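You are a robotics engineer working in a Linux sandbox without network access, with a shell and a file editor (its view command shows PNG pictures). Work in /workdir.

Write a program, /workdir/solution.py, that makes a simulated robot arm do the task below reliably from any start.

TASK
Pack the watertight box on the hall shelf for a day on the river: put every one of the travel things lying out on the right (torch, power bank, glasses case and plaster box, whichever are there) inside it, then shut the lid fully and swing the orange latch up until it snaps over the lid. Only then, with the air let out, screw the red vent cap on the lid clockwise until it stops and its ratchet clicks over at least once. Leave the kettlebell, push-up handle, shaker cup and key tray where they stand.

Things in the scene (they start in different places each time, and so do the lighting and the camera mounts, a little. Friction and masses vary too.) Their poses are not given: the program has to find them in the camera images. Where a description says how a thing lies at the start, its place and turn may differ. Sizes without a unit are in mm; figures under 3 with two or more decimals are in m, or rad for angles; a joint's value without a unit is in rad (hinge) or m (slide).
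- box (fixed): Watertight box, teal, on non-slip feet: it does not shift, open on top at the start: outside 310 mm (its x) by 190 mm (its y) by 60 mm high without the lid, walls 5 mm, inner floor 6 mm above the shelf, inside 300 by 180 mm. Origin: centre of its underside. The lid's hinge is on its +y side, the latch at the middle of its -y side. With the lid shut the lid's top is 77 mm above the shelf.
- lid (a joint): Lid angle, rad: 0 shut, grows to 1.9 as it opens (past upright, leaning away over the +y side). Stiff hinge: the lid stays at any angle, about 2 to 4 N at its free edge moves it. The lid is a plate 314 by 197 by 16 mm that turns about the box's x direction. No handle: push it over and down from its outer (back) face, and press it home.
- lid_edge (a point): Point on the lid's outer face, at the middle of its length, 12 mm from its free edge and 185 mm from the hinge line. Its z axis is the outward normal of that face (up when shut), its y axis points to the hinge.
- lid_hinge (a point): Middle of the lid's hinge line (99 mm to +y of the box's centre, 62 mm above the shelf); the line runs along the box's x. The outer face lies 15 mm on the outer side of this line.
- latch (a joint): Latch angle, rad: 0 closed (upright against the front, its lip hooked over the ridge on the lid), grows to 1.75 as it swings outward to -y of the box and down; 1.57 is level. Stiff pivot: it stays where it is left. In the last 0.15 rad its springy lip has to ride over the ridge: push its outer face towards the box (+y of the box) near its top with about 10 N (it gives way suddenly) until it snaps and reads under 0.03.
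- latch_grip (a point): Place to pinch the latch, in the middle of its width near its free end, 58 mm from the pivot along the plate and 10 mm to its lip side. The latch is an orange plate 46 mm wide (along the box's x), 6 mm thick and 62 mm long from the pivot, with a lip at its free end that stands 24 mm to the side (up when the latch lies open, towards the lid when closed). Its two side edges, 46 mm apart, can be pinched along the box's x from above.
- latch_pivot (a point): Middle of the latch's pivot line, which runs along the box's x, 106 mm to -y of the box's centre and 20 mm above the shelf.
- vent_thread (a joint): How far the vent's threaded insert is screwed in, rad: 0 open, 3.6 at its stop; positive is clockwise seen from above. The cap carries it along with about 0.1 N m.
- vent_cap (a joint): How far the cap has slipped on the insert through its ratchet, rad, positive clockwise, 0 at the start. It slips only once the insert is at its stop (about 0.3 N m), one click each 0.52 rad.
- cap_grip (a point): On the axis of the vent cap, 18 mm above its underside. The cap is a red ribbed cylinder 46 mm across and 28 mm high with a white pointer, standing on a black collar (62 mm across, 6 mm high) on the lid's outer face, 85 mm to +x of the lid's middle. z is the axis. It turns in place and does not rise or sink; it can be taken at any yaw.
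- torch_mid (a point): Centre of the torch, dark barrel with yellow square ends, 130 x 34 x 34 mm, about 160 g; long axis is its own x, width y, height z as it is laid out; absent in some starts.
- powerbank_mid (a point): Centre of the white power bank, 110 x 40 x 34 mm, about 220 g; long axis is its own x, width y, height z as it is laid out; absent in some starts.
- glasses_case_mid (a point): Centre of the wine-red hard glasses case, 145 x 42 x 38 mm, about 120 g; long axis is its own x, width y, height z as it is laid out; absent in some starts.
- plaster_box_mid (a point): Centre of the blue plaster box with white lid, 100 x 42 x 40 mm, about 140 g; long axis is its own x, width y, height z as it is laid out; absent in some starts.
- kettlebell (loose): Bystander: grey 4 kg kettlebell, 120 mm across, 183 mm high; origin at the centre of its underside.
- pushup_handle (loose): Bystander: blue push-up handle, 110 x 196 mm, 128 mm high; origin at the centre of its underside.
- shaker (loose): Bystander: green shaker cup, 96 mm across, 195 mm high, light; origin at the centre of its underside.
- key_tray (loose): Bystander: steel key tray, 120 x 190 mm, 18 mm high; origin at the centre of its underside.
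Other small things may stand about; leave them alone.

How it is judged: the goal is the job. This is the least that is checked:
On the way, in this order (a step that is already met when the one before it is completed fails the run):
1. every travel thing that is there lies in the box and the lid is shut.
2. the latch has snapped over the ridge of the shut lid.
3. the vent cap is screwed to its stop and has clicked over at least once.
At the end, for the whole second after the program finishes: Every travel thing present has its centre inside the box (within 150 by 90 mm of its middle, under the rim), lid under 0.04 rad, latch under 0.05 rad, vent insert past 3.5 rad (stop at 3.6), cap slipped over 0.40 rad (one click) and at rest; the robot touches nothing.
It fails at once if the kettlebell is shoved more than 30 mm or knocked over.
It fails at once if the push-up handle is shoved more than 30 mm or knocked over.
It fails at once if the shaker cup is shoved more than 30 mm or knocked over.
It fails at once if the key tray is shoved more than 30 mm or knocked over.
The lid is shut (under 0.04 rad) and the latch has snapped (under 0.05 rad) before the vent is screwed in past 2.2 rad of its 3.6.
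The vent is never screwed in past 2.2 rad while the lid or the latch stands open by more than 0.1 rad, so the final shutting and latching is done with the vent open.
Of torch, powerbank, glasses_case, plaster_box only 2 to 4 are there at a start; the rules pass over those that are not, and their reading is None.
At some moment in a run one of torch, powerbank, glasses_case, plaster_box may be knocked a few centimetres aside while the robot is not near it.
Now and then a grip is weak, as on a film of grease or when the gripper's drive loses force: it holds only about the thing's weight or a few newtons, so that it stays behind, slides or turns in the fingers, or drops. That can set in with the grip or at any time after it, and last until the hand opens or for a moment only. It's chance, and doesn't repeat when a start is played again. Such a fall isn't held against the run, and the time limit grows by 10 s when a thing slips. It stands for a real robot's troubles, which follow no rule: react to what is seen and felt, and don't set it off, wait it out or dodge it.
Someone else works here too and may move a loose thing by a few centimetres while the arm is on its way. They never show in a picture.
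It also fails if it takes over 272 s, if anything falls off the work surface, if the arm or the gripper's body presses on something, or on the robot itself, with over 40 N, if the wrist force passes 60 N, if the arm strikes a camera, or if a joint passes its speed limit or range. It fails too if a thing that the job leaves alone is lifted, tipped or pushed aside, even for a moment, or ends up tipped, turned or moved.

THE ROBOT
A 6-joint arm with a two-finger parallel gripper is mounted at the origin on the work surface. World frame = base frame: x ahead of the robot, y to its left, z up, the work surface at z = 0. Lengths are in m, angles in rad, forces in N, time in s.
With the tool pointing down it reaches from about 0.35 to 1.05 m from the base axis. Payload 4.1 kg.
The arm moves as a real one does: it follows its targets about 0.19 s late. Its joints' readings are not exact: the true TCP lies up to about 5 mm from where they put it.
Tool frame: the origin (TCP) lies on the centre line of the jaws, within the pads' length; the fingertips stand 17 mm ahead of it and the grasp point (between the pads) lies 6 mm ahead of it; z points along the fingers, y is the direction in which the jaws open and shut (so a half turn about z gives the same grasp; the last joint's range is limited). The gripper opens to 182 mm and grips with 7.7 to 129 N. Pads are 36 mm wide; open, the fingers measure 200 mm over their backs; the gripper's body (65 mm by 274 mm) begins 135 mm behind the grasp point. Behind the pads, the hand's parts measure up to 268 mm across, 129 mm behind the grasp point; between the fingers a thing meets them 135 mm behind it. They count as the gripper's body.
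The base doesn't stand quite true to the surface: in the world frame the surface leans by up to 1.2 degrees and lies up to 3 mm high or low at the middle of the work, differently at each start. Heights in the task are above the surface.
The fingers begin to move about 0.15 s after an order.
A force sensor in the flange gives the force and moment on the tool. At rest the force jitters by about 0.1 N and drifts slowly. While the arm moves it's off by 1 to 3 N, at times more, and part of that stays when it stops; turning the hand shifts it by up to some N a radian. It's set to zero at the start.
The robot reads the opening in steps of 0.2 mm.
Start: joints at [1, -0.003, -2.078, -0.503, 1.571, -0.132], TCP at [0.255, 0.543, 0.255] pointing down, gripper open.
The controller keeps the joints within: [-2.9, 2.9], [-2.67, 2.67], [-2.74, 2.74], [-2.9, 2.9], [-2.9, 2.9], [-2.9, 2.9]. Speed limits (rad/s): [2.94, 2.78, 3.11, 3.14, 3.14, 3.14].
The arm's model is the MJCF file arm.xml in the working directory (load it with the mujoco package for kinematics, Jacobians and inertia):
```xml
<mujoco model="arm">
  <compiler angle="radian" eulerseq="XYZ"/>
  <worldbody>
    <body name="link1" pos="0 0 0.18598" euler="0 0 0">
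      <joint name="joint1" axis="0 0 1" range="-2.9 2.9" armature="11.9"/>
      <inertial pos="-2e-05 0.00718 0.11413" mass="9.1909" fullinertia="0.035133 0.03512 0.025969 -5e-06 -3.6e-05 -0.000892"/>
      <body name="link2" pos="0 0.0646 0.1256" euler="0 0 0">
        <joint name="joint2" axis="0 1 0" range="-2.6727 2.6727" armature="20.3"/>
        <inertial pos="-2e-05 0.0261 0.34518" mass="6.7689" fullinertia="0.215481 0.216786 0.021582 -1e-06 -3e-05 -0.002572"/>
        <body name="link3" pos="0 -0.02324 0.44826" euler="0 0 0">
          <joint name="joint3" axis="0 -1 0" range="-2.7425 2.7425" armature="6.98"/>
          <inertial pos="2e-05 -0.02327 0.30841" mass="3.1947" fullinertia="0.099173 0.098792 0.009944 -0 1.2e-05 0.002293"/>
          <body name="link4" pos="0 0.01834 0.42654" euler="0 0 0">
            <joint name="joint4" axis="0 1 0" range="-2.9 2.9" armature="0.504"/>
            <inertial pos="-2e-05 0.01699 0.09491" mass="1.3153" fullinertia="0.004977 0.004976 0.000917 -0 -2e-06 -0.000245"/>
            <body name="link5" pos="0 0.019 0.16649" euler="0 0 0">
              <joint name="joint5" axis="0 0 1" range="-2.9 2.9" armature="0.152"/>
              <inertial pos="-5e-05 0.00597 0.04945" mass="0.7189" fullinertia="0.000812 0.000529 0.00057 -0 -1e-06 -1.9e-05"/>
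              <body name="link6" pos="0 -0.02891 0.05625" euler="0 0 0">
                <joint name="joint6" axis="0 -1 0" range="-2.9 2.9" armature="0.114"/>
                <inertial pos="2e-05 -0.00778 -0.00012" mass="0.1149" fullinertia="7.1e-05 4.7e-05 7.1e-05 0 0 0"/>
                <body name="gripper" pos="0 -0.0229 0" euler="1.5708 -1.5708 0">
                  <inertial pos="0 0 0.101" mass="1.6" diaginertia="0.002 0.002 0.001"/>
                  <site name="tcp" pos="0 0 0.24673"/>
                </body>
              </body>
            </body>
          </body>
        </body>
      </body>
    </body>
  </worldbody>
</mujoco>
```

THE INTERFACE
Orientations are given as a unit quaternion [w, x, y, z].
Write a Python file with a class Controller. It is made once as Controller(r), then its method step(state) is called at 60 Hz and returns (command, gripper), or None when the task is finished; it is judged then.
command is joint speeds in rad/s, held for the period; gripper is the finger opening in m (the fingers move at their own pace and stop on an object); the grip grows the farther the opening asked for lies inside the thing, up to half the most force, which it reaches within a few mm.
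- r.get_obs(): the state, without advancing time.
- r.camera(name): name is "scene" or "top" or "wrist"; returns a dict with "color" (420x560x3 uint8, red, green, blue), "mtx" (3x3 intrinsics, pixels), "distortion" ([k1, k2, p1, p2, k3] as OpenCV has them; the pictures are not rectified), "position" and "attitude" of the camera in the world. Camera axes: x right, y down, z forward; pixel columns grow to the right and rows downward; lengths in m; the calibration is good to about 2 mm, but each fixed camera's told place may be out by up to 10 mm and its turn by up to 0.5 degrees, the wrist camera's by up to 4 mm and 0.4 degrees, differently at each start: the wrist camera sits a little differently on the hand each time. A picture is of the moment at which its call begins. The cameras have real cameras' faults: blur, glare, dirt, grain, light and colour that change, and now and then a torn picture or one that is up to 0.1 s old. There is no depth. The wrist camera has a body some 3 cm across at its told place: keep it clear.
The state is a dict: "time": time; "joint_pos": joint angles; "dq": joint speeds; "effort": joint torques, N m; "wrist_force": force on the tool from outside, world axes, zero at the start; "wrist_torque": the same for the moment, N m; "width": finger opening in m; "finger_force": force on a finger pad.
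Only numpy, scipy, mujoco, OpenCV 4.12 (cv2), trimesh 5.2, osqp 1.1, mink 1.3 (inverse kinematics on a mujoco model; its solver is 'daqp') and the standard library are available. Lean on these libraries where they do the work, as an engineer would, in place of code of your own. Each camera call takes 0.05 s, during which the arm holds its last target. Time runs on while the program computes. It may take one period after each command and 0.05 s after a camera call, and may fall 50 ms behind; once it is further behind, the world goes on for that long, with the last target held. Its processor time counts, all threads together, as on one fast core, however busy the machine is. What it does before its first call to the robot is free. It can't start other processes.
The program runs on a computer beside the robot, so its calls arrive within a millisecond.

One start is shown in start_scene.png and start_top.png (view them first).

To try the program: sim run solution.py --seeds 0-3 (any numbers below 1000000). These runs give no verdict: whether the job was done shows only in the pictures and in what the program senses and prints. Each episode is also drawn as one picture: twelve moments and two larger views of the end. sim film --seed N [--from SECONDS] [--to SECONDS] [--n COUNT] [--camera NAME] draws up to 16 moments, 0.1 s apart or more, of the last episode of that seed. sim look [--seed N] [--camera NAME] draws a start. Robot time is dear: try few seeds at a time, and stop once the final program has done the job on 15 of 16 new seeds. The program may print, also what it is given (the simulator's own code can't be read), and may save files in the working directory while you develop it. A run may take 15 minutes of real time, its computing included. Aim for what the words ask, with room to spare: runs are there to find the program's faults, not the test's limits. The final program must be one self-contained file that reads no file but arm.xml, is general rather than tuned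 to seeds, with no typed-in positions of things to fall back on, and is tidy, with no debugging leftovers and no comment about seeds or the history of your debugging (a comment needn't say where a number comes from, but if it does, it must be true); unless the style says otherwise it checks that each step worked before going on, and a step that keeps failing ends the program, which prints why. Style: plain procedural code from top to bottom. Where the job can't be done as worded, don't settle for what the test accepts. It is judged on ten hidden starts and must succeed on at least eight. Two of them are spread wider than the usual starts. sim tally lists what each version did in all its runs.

```bash
cd /workdir; ls -la; sim --help; nproc; python -V
```

View /workdir/start_scene.png

View /workdir/start_top.png

```text
total 644
drwxr-xr-x  3 agent agent   4096 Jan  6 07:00 .
drwxr-xr-x 23 root  root    4096 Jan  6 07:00 ..
-rw-r--r--  1 agent agent   2097 Jan  1  1970 arm.xml
drwxr-xr-x  2 agent agent   4096 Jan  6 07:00 pics
-rw-r--r--  1 agent agent 357226 Jan  1  1970 start_scene.png
-rw-r--r--  1 agent agent 279192 Jan  1  1970 start_top.png
usage: sim [-h] {run,look,film,tally} ...

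positional arguments:
  {run,look,film,tally}

options:
  -h, --help            show this help message and exit
4
Python 3.13.15
```

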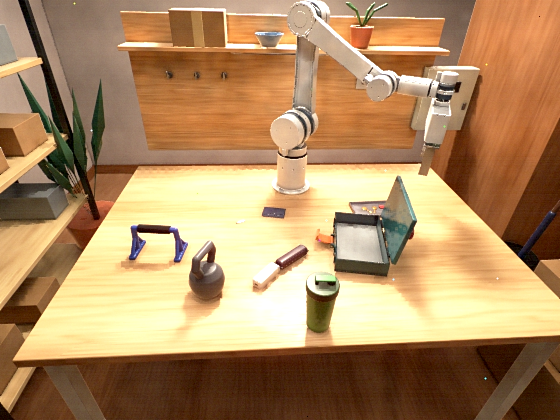

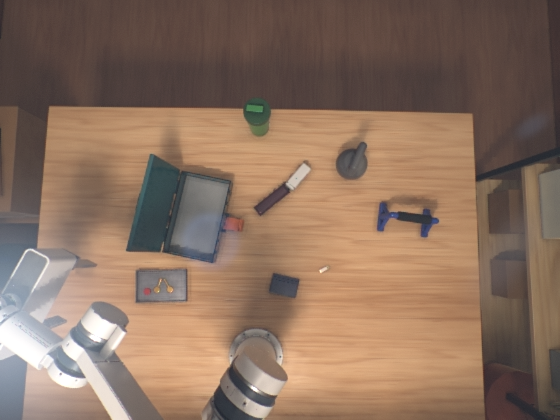

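```bash
cd /workdir; for c in run look film tally; do sim $c --help; done; sim tally; ls pics; for s in 0 1 2 3 4 5; do sim look --seed $s --camera top; done; ls pics
```

```text
usage: sim run [-h] [--seeds SEEDS] [--film] program

positional arguments:
  program

options:
  -h, --help     show this help message and exit
  --seeds SEEDS
  --film
usage: sim look [-h] [--seed SEED] [--camera CAMERA]

options:
  -h, --help       show this help message and exit
  --seed SEED
  --camera CAMERA
usage: sim film [-h] [--seed SEED] [--from START] [--to STOP] [--n N]
                [--camera CAMERA]

options:
  -h, --help       show this help message and exit
  --seed SEED
  --from START
  --to STOP
  --n N
  --camera CAMERA
usage: sim tally [-h] [program]

positional arguments:
  program

options:
  -h, --help  show this help message and exit
no runs yet
picture: /workdir/pics/look_1.png
picture: /workdir/pics/look_2.png
picture: /workdir/pics/look_3.png
picture: /workdir/pics/look_4.png
picture: /workdir/pics/look_5.png
picture: /workdir/pics/look_6.png
look_1.png
look_2.png
look_3.png
look_4.png
look_5.png
look_6.png
```

```bash
cd /workdir; for s in 6 7 8 9 10 11; do sim look --seed $s --camera top; done; python -c "
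import cv2,numpy as np
im=[cv2.imread(f'pics/look_{i}.png') for i in range(1,13)]
print(im[0].shape)
cv2.imwrite('m.png',np.vstack([np.hstack(im[i:i+3]) for i in (0,3,6,9)]))"
```

View /workdir/m.png

```text
picture: /workdir/pics/look_7.png
picture: /workdir/pics/look_8.png
picture: /workdir/pics/look_9.png
picture: /workdir/pics/look_10.png
picture: /workdir/pics/look_11.png
picture: /workdir/pics/look_12.png
(420, 560, 3)
```

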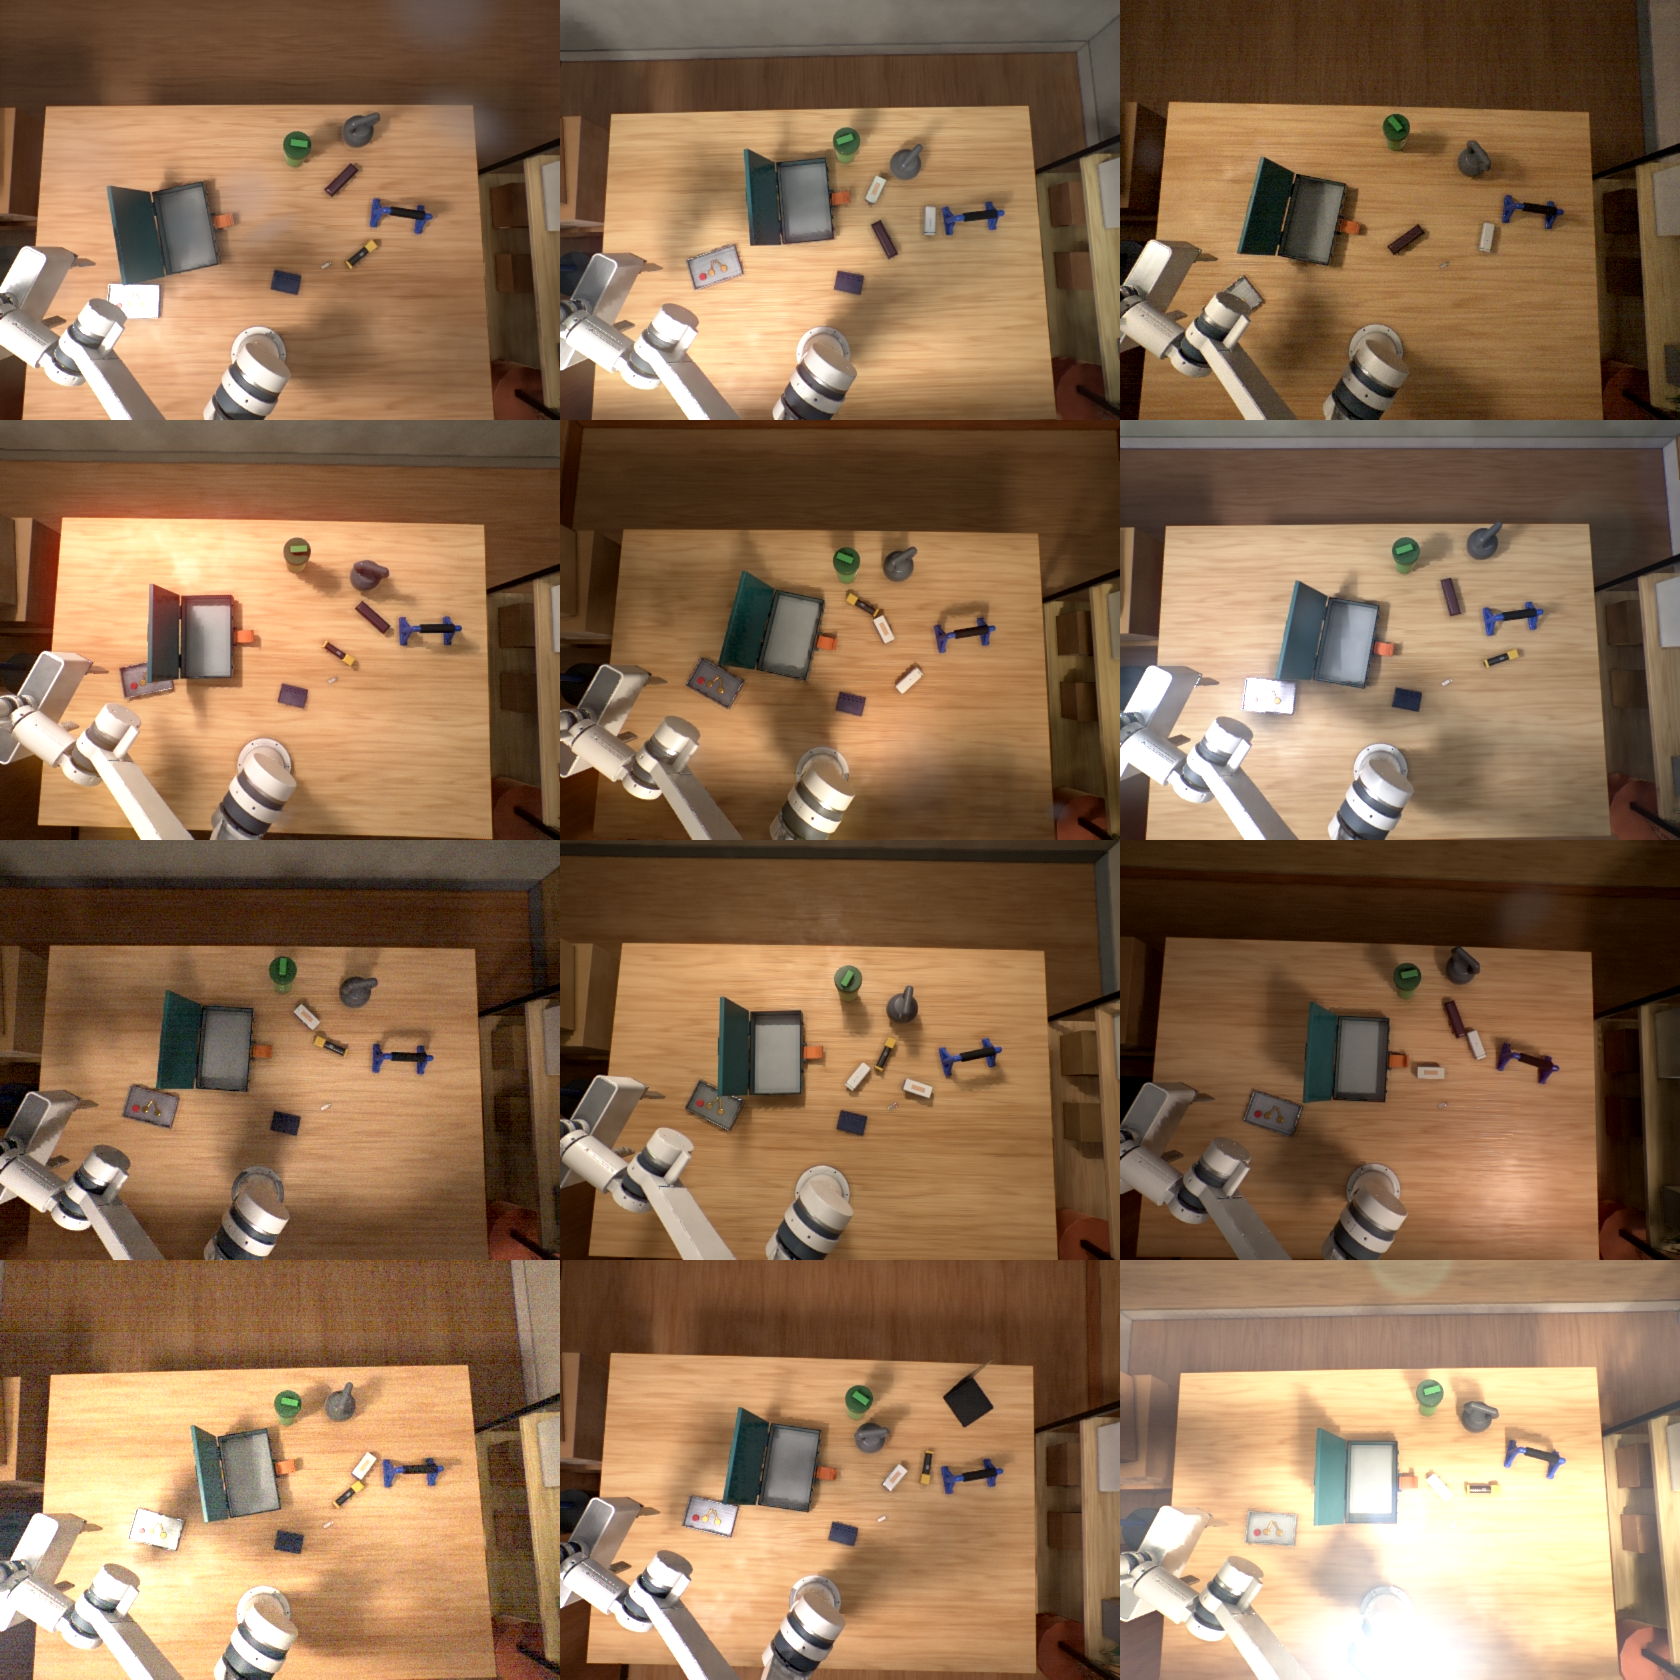

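```bash
mkdir -p /workdir/dev/d0; cd /workdir; cat > dev/probe0.py <<'E'
import numpy as np, mujoco, pickle, time
from scipy.spatial.transform import Rotation as Rot
M=mujoco.MjModel.from_xml_path('arm.xml'); D=mujoco.MjData(M)
def fk(q):
    D.qpos[:]=q; mujoco.mj_kinematics(M,D); mujoco.mj_comPos(M,D)
    return D.site_xpos[0].copy(), D.site_xmat[0].reshape(3,3).copy()
def ik(p,R,q):
    q=q.copy();J=np.zeros((6,6))
    for i in range(100):
        pp,RR=fk(q); e=np.r_[p-pp,Rot.from_matrix(R@RR.T).as_rotvec()]
        if np.linalg.norm(e)<1e-6:break
        mujoco.mj_jacSite(M,D,J[:3],J[3:],0)
        d=J.T@np.linalg.solve(J@J.T+1e-4*np.eye(6),e); q+=d*min(1,.3/np.abs(d).max())
    return q
def down(a): return np.array([[np.cos(a),np.sin(a),0],[np.sin(a),-np.cos(a),0],[0,0,-1.]])
class Controller:
    def __init__(s,r): s.r=r; s.g=s.main(); s.log=[]; s.pics=[]
    def step(s,st):
        s.s=st; s.log.append(st)
        return next(s.g,None)
    def mv(s,q,T):
        q0=s.q.copy(); n=int(T*60)
        for i in range(1,n+1):
            u=i/n; u=u**3*(10-15*u+6*u*u); qq=q0+(q-q0)*u
            v=(qq-s.q)*60; s.q=qq; s.log[-1]['qc']=qq
            yield v,0.182
        for i in range(40): yield np.zeros(6),0.182
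    def snap(s,n):
        c=s.r.camera(n); c['name']=n; c['q']=np.array(s.s['joint_pos']); s.pics.append(c); return c
    def main(s):
        s.q=np.array(s.s['joint_pos']); print(s.s)
        p,R=fk(s.q); print(p,R)
        for n in ('top','scene','wrist'):
            c=s.snap(n); print(n,{k:v for k,v in c.items() if k!='color'})
        Rc=Rot.from_quat(c['attitude'],scalar_first=True).as_matrix()
        print('mount',R.T@(c['position']-p),R.T@Rc)
        a=np.arctan2(R[1,0],R[0,0]); print('yaw',a)
        for P,y in (([.3,.5,.4],a),([.5,.2,.4],a-1),([.5,-.25,.4],a-1),([.6,-.25,.3],a-1),([.6,.1,.3],a-1)):
            q=ik(np.array(P),down(y),s.q)
            yield from s.mv(q,2.)
            print(q,s.s['joint_pos']-q,s.s['wrist_force'])
            for n in ('top','scene','wrist'): s.snap(n)
        pickle.dump((s.pics,s.log),open('dev/d0/%d.pkl'%time.time(),'wb'))
E
time sim run dev/probe0.py --seeds 1; ls dev/d0
```

```text
seed 1: ran (15.53 s)
  peaks (forces smoothed over 0.04 s; joint_speed as a share of its limit): {'wrist_N': 1.17, 'joint_speed': 0.26}
  printed:
    {'time': 0.0, 'joint_pos': array([ 1.00051415, -0.00294848, -2.07835533, -0.50318053,  1.57081384,
           -0.1314883 ]), 'dq': array([-2.53605664e-04,  1.94347736e-04, -8.23699024e-04,  9.84452812e-05,
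            1.23145123e-03,  8.17829407e-04]), 'effort': array([-4.93130088e-01, -2.82378849e+01,  2.88336260e+01, -6.48819531e+00,
           -2.48700304e-02,  8.42402995e-03]), 'wrist_force': array([0., 0., 0.]), 'wrist_torque': array([0.01291223, 0.00860766, 0.00486547]), 'finger_force': 0.0, 'width': 0.18215599999999998}
    [0.25463061 0.54279979 0.25476203] [[ 4.24850695e-01  9.05263090e-01 -7.90066842e-04]
     [ 9.05262329e-01 -4.24851379e-01 -1.19267202e-03]
     [-1.41534295e-03 -2.08510210e-04 -9.99998977e-01]]
    top {'mtx': array([[342.5275 ,   0.     , 281.66125],
           [  0.     , 342.1425 , 211.5825 ],
           [  0.     ,   0.     ,   1.     ]]), 'distortion': array([-0.05175,  0.06278,  0.00049,  0.00097, -0.02126]), 'position': array([ 0.39195403, -0.06947987,  1.31336643]), 'attitude': array([ 0.03566575, -0.69908581,  0.71336632, -0.0333987 ]), 'name': 'top', 'q': array([ 1.00051415, -0.00294848, -2.07835533, -0.50318053,  1.57081384,
           -0.1314883 ])}
    scene {'mtx': array([[334.5125,   0.    , 280.725 ],
           [  0.    , 334.5125, 208.45  ],
           [  0.    ,   0.    ,   1.    ]]), 'distortion': array([0., 0., 0., 0., 0.]), 'position': array([ 1.52754551, -0.20017817,  0.81560185]), 'attitude': array([-0.36010836,  0.65920738,  0.5814809 , -0.3124861 ]), 'name': 'scene', 'q': array([ 1.00051415, -0.00294848, -2.07835533, -0.50318053,  1.57081384,
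           -0.1314883 ])}
    wrist {'mtx': array([[426.60333333,   0.        , 269.035     ],
           [  0.        , 426.60333333, 202.7275    ],
           [  0.        ,   0.        ,   1.        ]]), 'distortion': array([0., 0., 0., 0., 0.]), 'position': array([0.29217897, 0.60166914, 0.48222664]), 'attitude': array([ 0.0957243 ,  0.9712091 , -0.21705431, -0.02184403]), 'name': 'wrist', 'q': array([ 1.00051415, -0.00294848, -2.07835533, -0.50318053,  1.57081384,
           -0.1314883 ])}
    mount [ 0.06892271  0.00893299 -0.22756426] [[-1.03880794e-03 -9.80995020e-01 -1.94030133e-01]
     [ 9.99999237e-01 -8.89364074e-04 -8.57317465e-04]
     [ 6.68460734e-04 -1.94030875e-01  9.80995195e-01]]
    yaw 1.131998907078226
    [ 0.89499458 -0.15185551 -1.85465596 -0.13200499  1.57079276 -0.237008  ] [ 3.80829844e-05 -3.81265514e-04  5.92613754e-04 -2.90938567e-04
      7.39615948e-06  4.56269991e-06] [-0.25286169  0.37978019 -0.32163035]
    [ 0.23383923 -0.25713217 -1.93730998 -0.10938111  1.57079267  0.10183665] [ 1.89092330e-04 -4.11296149e-04  6.84451532e-04 -2.89201621e-04
      1.95937926e-05 -4.35049318e-05] [-3.68902488  0.08822789  0.37415929]
    [-0.60489944 -0.20829508 -1.90038869 -0.12129975  1.57079361 -0.73690202] [ 2.29963639e-04 -4.92887912e-04  5.31306258e-04 -1.17252137e-04
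     -1.22890620e-05  3.80463357e-05] [-3.74367927 -0.12568094 -0.08458643]
    [-0.51616573  0.06088217 -1.89562062 -0.38570885  1.57079344 -0.64816835] [-2.13168348e-05 -5.76063553e-04  7.25356519e-04 -3.34084555e-04
      3.72753364e-05  2.83865761e-05] [-3.80131283 -0.44980973 -0.04616987]
    [ 0.03540305 -0.0324384  -1.99044567 -0.38721151  1.57079271 -0.09659956] [-1.92532375e-04 -4.23833834e-04  7.02361271e-04 -2.02257106e-04
      2.63242455e-05 -2.48396511e-05] [-3.61861592 -0.34138875 -0.00941736]
seed 1 drawn, picture: /workdir/pics/film_1_1.png
1 run
1799218930.pkl

real	0m19.328s
user	0m0.022s
sys	0m0.009s
```

```bash
cd /workdir; python -c "
import cv2,numpy as np,pickle,glob
p,l=pickle.load(open(glob.glob('dev/d0/*')[0],'rb'))
im=[c['color'][...,::-1] for c in p]
cv2.imwrite('m.png',np.vstack([np.hstack(im[i:i+3]) for i in range(0,18,3)]))
t=np.array([s['time'] for s in l]);
for s in l[130:300:6]: print(round(s['time'],3),s.get('qc',[0])[0],s['joint_pos'][0],s['wrist_force'].round(1))
"
```

View /workdir/m.png

View /workdir/pics/film_1_1.png

```text
2.317 0 0.8952461436486223 [ 0.2  0.6 -0.2]
2.417 0 0.8951318442965202 [ 0.1  0.4 -0.3]
2.517 0 0.8951093415799783 [-0.2  0.4 -0.4]
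2.617 0 0.8950630504743236 [ 0.   0.5 -0.2]
2.717 0 0.8950252320091021 [-0.   0.6 -0.4]
2.817 0.8949908021773991 0.8950326636250863 [-0.3  0.4 -0.3]
3.067 0.893794370214096 0.8949801207710765 [-0.3  0.4 -0.3]
3.167 0.8878953560394358 0.8946493034509333 [-0.4  0.5 -0.4]
3.267 0.8745892210494985 0.8923530550142692 [-0.4  0.7 -0.6]
3.367 0.8523367129448797 0.8853816485833116 [-1.2  0.8 -0.4]
3.467 0.8206151057769225 0.871345017059838 [-0.6  1.   0.6]
3.567 0.7797694399939501 0.8485820810078983 [-1.9  0.5 -1.4]
3.667 0.7308637624874967 0.8166754179623951 [-1.6  1.  -0.4]
3.767 0.6755323666385409 0.7765737631326596 [-0.8  1.2 -0.5]
3.867 0.6158310323637368 0.7288650034789512 [-1.8  0.5 -1.2]
3.967 0.5540882661616466 0.6749197893874209 [-2.   0.6 -2.6]
4.067 0.49275654115897205 0.6165054192964935 [-1.1  1.2  0.3]
4.167 0.43426353715678795 0.5559927586611706 [-2.  -0.2 -0. ]
4.267 0.3808633806767714 0.49568781977569226 [-0.8 -1.   0.2]
4.367 0.3344878850074373 0.4379538315136056 [-1.2 -1.4  2.3]
4.467 0.2965977902503685 0.38511899074404704 [-2.4 -0.6 -0.3]
4.567 0.26803400336644656 0.338844820690516 [-1.9 -1.2  0.4]
4.667 0.2488688382220876 0.30078155772381676 [-2.5 -1.7 -0.7]
4.767 0.23825725563546984 0.27170691856239043 [-3.  -1.3  0.4]
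4.867 0.2342881034227695 0.25220599770906704 [-3.2 -0.8 -0. ]
4.967 0 0.241231796270296 [-3.9 -1.5 -0.2]
5.067 0 0.23650364520191913 [-4.  -0.7  0.1]
5.167 0 0.23505830806168057 [-3.9 -0.   0.2]
5.267 0 0.23464613200087683 [-3.9  0.3  0.3]
```

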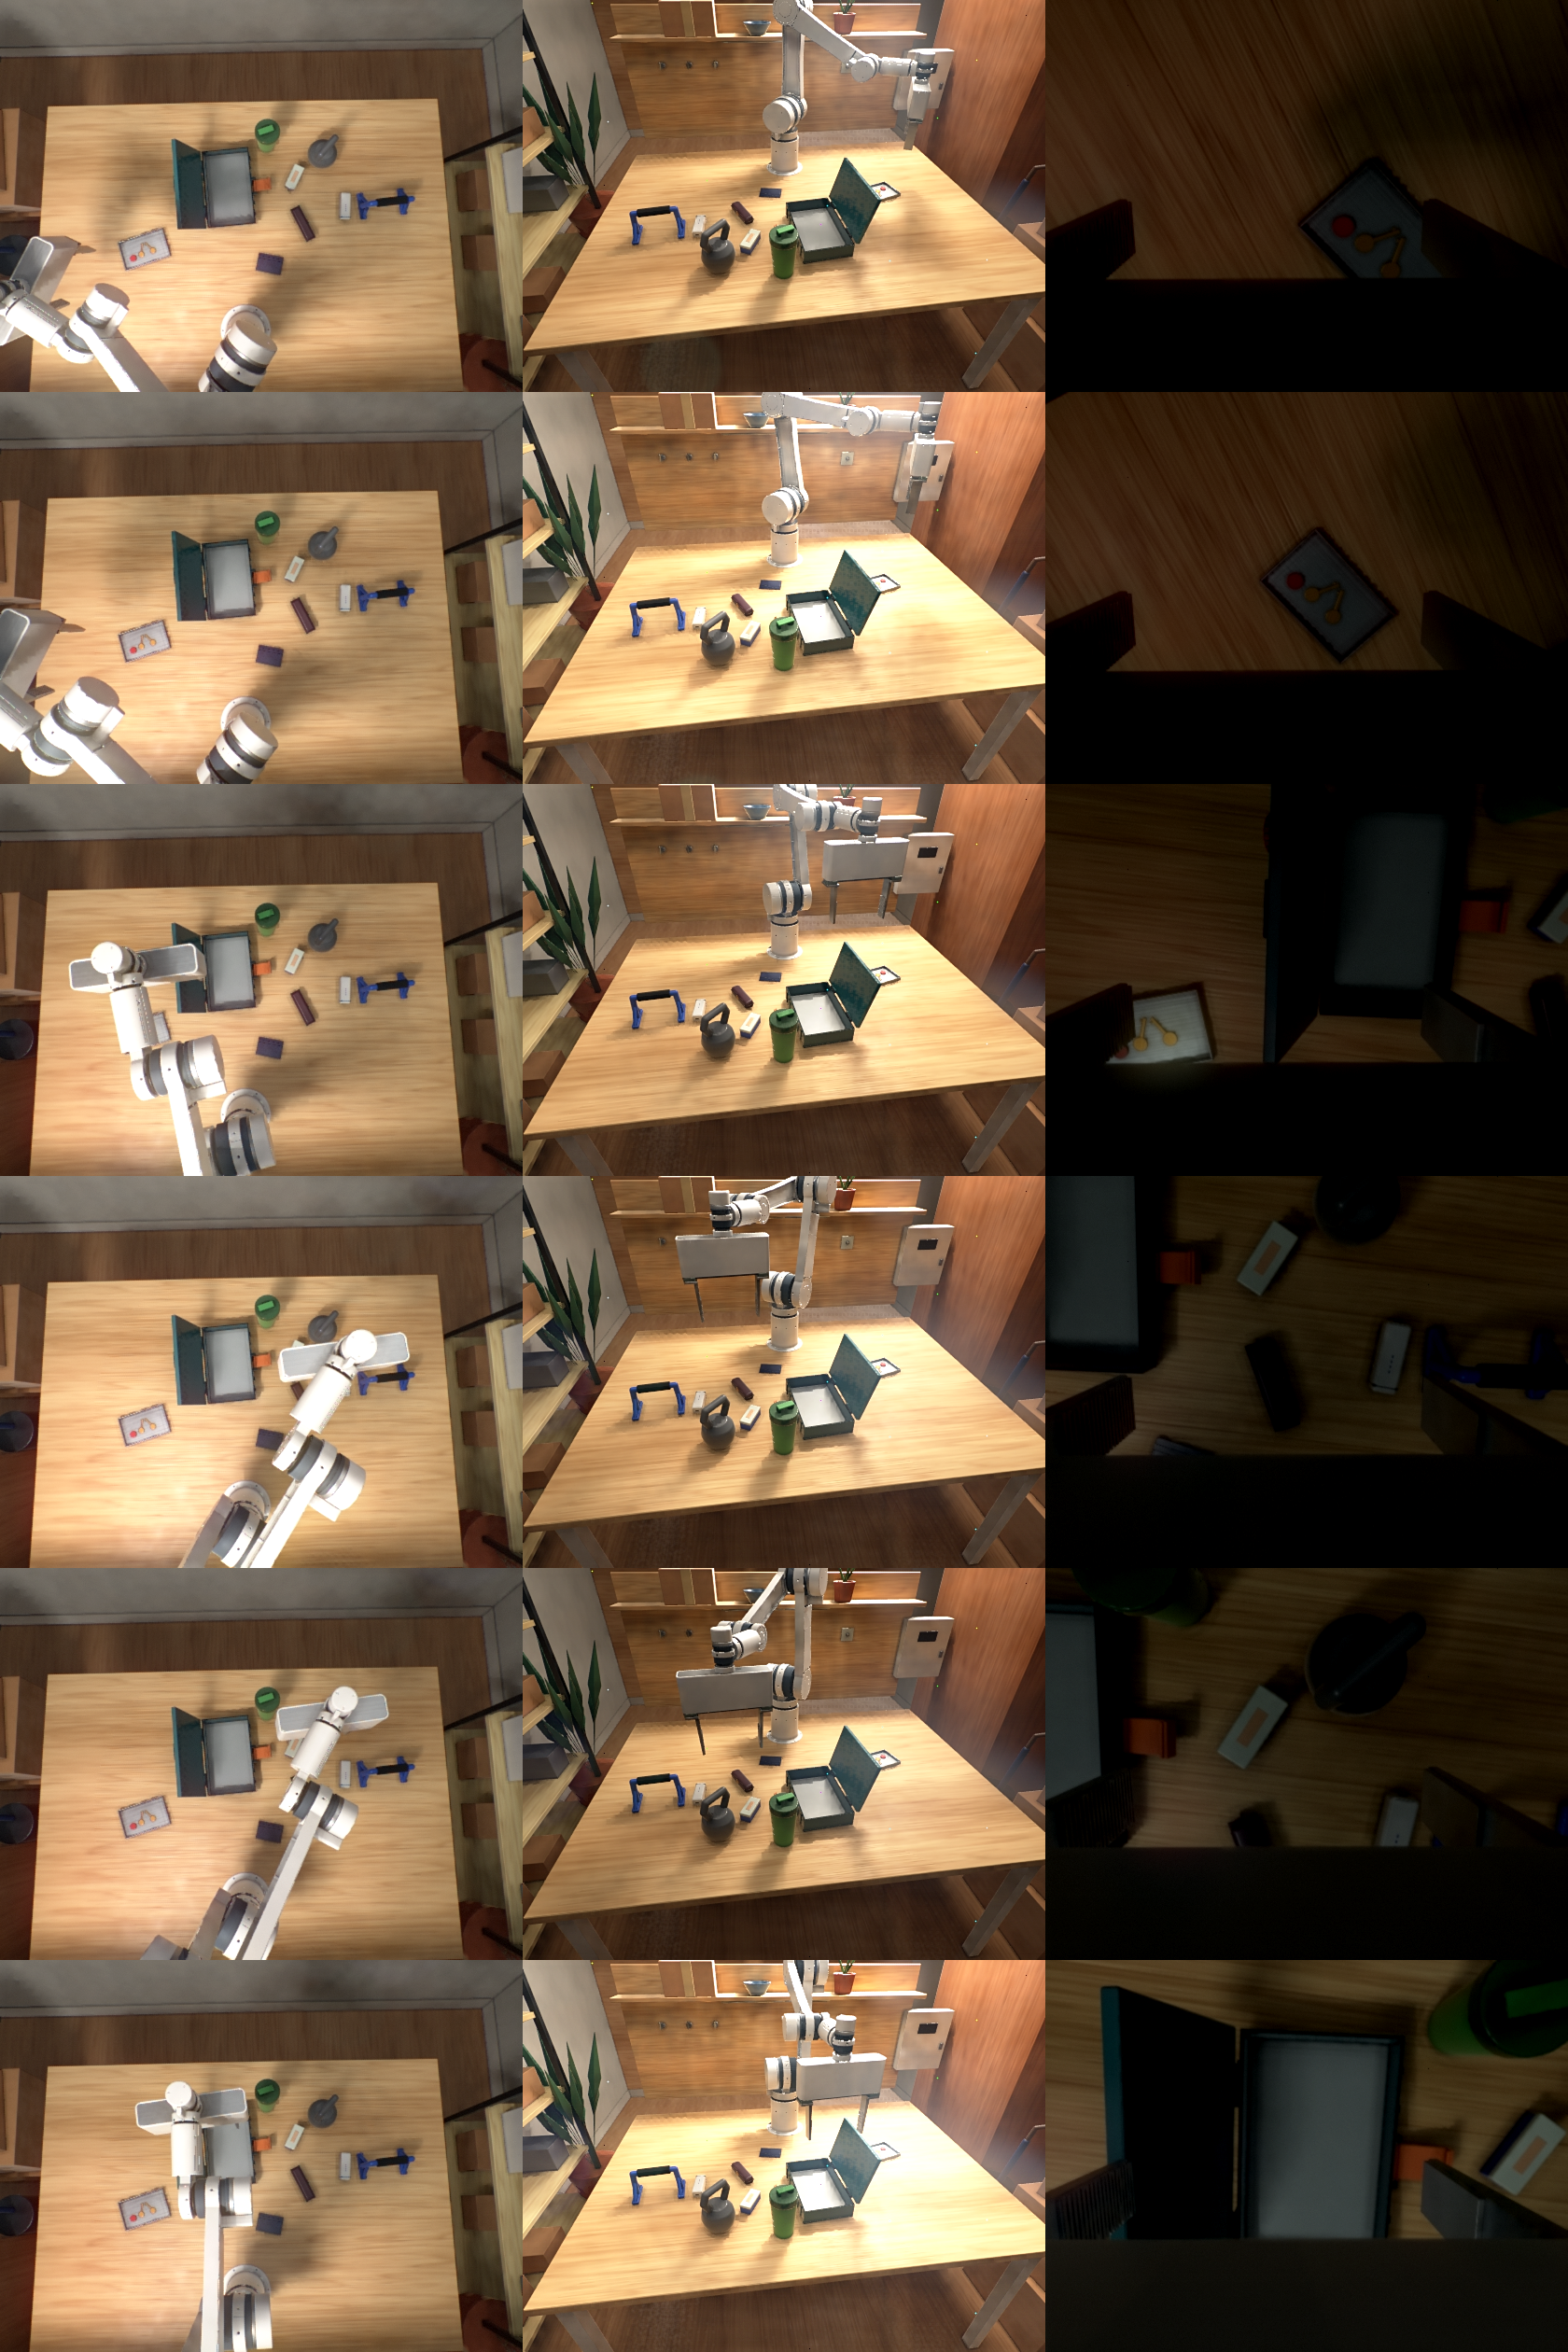

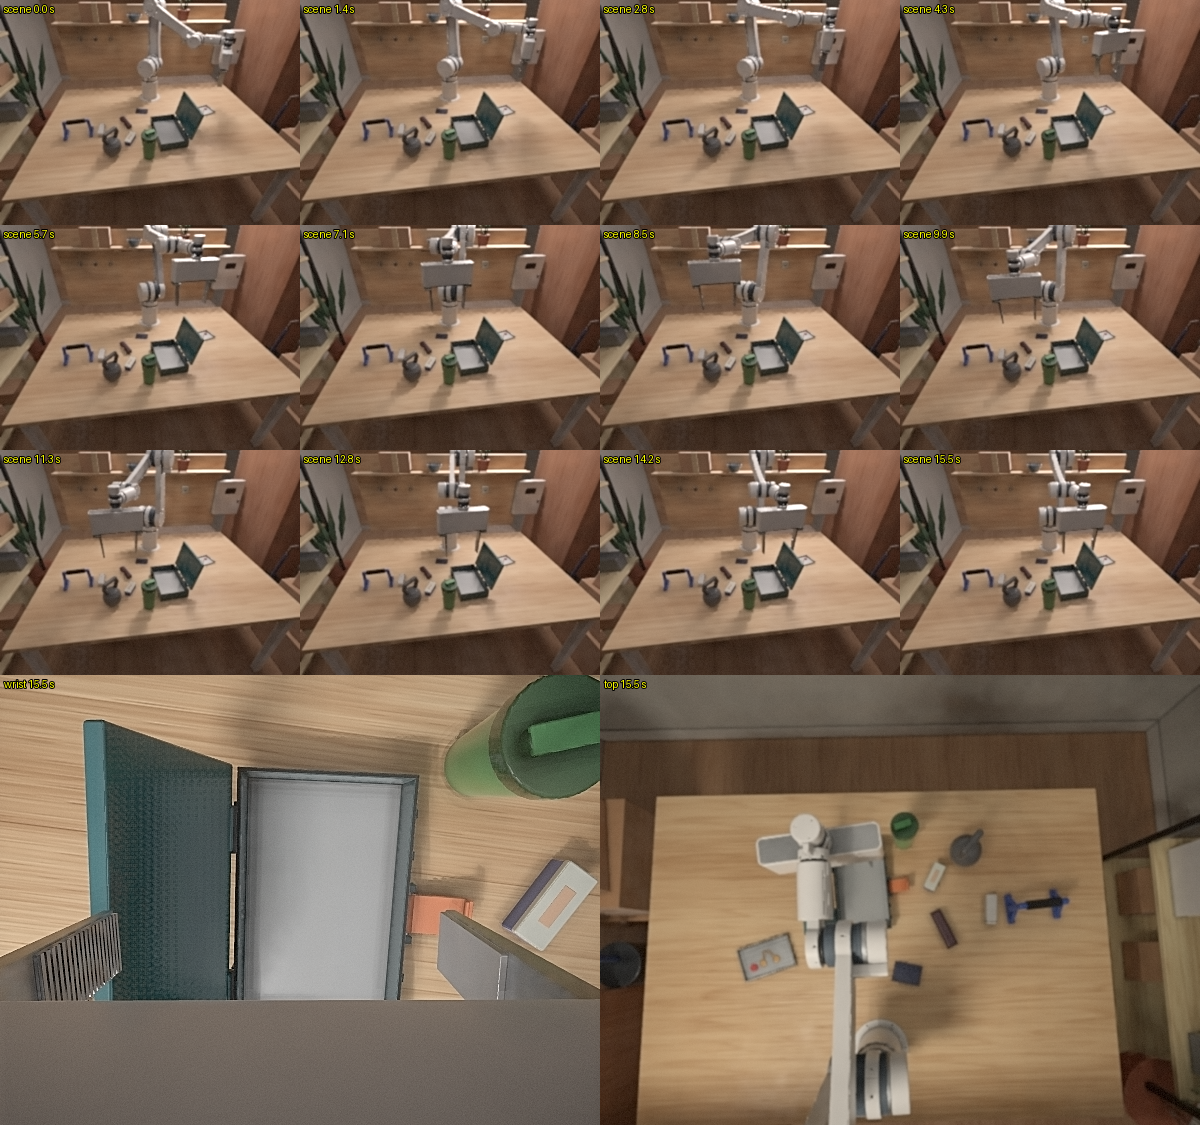

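```bash
cd /workdir; mkdir -p dev/d1; python - <<'E'
s=open('dev/probe0.py').read()
s=s[:s.index('    def main')]+'''    def main(s):
        s.q=np.array(s.s['joint_pos'])
        for n in ('top','scene')*3:
            s.snap(n); yield np.zeros(6),.182
        for P,y,T in (([.3,.5,.4],.6,.8),([.56,.12,.38],0,1.2),([.5,-.3,.36],0,1.2),([.68,-.3,.36],0,.8)):
            q=ik(np.array(P),down(y),s.q)
            yield from s.mv(q,T)
            if y==0:
              for n in ('wrist',)*3: s.snap(n); yield np.zeros(6),.182
        pickle.dump((s.pics,s.log),open('dev/d1/%d.pkl'%(time.time()*10),'wb'))
        print(s.pics[0]['position'])
'''
open('dev/probe1.py','w').write(s)
E
time sim run dev/probe1.py --seeds 0-15 | grep -v drawn | grep -v print; ls dev/d1
```

```text
seed 0: ran (8.97 s)
  peaks (forces smoothed over 0.04 s; joint_speed as a share of its limit): {'wrist_N': 2.92, 'joint_speed': 0.42}
    [ 0.39311249 -0.09743071  1.29615128]
seed 1: ran (8.97 s)
  peaks (forces smoothed over 0.04 s; joint_speed as a share of its limit): {'wrist_N': 2.92, 'joint_speed': 0.42}
    [ 0.39195403 -0.06947987  1.31336643]
seed 2: ran (8.97 s)
  peaks (forces smoothed over 0.04 s; joint_speed as a share of its limit): {'wrist_N': 2.93, 'joint_speed': 0.42}
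    [ 0.38050038 -0.07420442  1.32039095]
seed 3: ran (8.97 s)
  peaks (forces smoothed over 0.04 s; joint_speed as a share of its limit): {'wrist_N': 2.92, 'joint_speed': 0.42}
    [ 0.37152775 -0.08001963  1.31663355]
seed 4: ran (8.97 s)
  peaks (forces smoothed over 0.04 s; joint_speed as a share of its limit): {'wrist_N': 2.93, 'joint_speed': 0.42}
    [ 0.3875483  -0.07996042  1.31758609]
seed 5: ran (8.97 s)
  peaks (forces smoothed over 0.04 s; joint_speed as a share of its limit): {'wrist_N': 2.92, 'joint_speed': 0.42}
    [ 0.38272149 -0.08275049  1.30121497]
seed 6: ran (8.97 s)
  peaks (forces smoothed over 0.04 s; joint_speed as a share of its limit): {'wrist_N': 2.92, 'joint_speed': 0.42}
    [ 0.42629988 -0.08993489  1.31081939]
seed 7: ran (8.97 s)
  peaks (forces smoothed over 0.04 s; joint_speed as a share of its limit): {'wrist_N': 2.93, 'joint_speed': 0.42}
    [ 0.35385391 -0.10351625  1.29633407]
seed 8: ran (8.97 s)
  peaks (forces smoothed over 0.04 s; joint_speed as a share of its limit): {'wrist_N': 2.92, 'joint_speed': 0.42}
    [ 0.41327783 -0.06348744  1.31109831]
seed 9: ran (8.97 s)
  peaks (forces smoothed over 0.04 s; joint_speed as a share of its limit): {'wrist_N': 2.92, 'joint_speed': 0.42}
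    [ 0.40291669 -0.06126945  1.31879187]
seed 10: ran (8.97 s)
  peaks (forces smoothed over 0.04 s; joint_speed as a share of its limit): {'wrist_N': 2.93, 'joint_speed': 0.42}
    [ 0.42740124 -0.09436957  1.32514255]
seed 11: ran (8.97 s)
  peaks (forces smoothed over 0.04 s; joint_speed as a share of its limit): {'wrist_N': 2.92, 'joint_speed': 0.42}
    [ 0.36679704 -0.07177707  1.31998597]
seed 12: ran (8.97 s)
  peaks (forces smoothed over 0.04 s; joint_speed as a share of its limit): {'wrist_N': 2.92, 'joint_speed': 0.42}
    [ 0.37261943 -0.05260744  1.30454606]
seed 13: ran (8.97 s)
  peaks (forces smoothed over 0.04 s; joint_speed as a share of its limit): {'wrist_N': 2.92, 'joint_speed': 0.42}
    [ 0.42188682 -0.08090091  1.32259219]
seed 14: ran (8.97 s)
  peaks (forces smoothed over 0.04 s; joint_speed as a share of its limit): {'wrist_N': 2.92, 'joint_speed': 0.42}
    [ 0.3907596  -0.05932614  1.30993427]
seed 15: ran (8.97 s)
  peaks (forces smoothed over 0.04 s; joint_speed as a share of its limit): {'wrist_N': 2.92, 'joint_speed': 0.42}
    [ 0.37718516 -0.08897245  1.31681421]
16 run
17992190289.pkl
17992190295.pkl
17992190303.pkl
17992190420.pkl
17992190425.pkl
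17992190428.pkl
17992190547.pkl
17992190549.pkl
17992190551.pkl
17992190555.pkl
17992190679.pkl
17992190684.pkl
17992190686.pkl
17992190687.pkl

real	1m0.279s
user	0m0.031s
sys	0m0.007s
```

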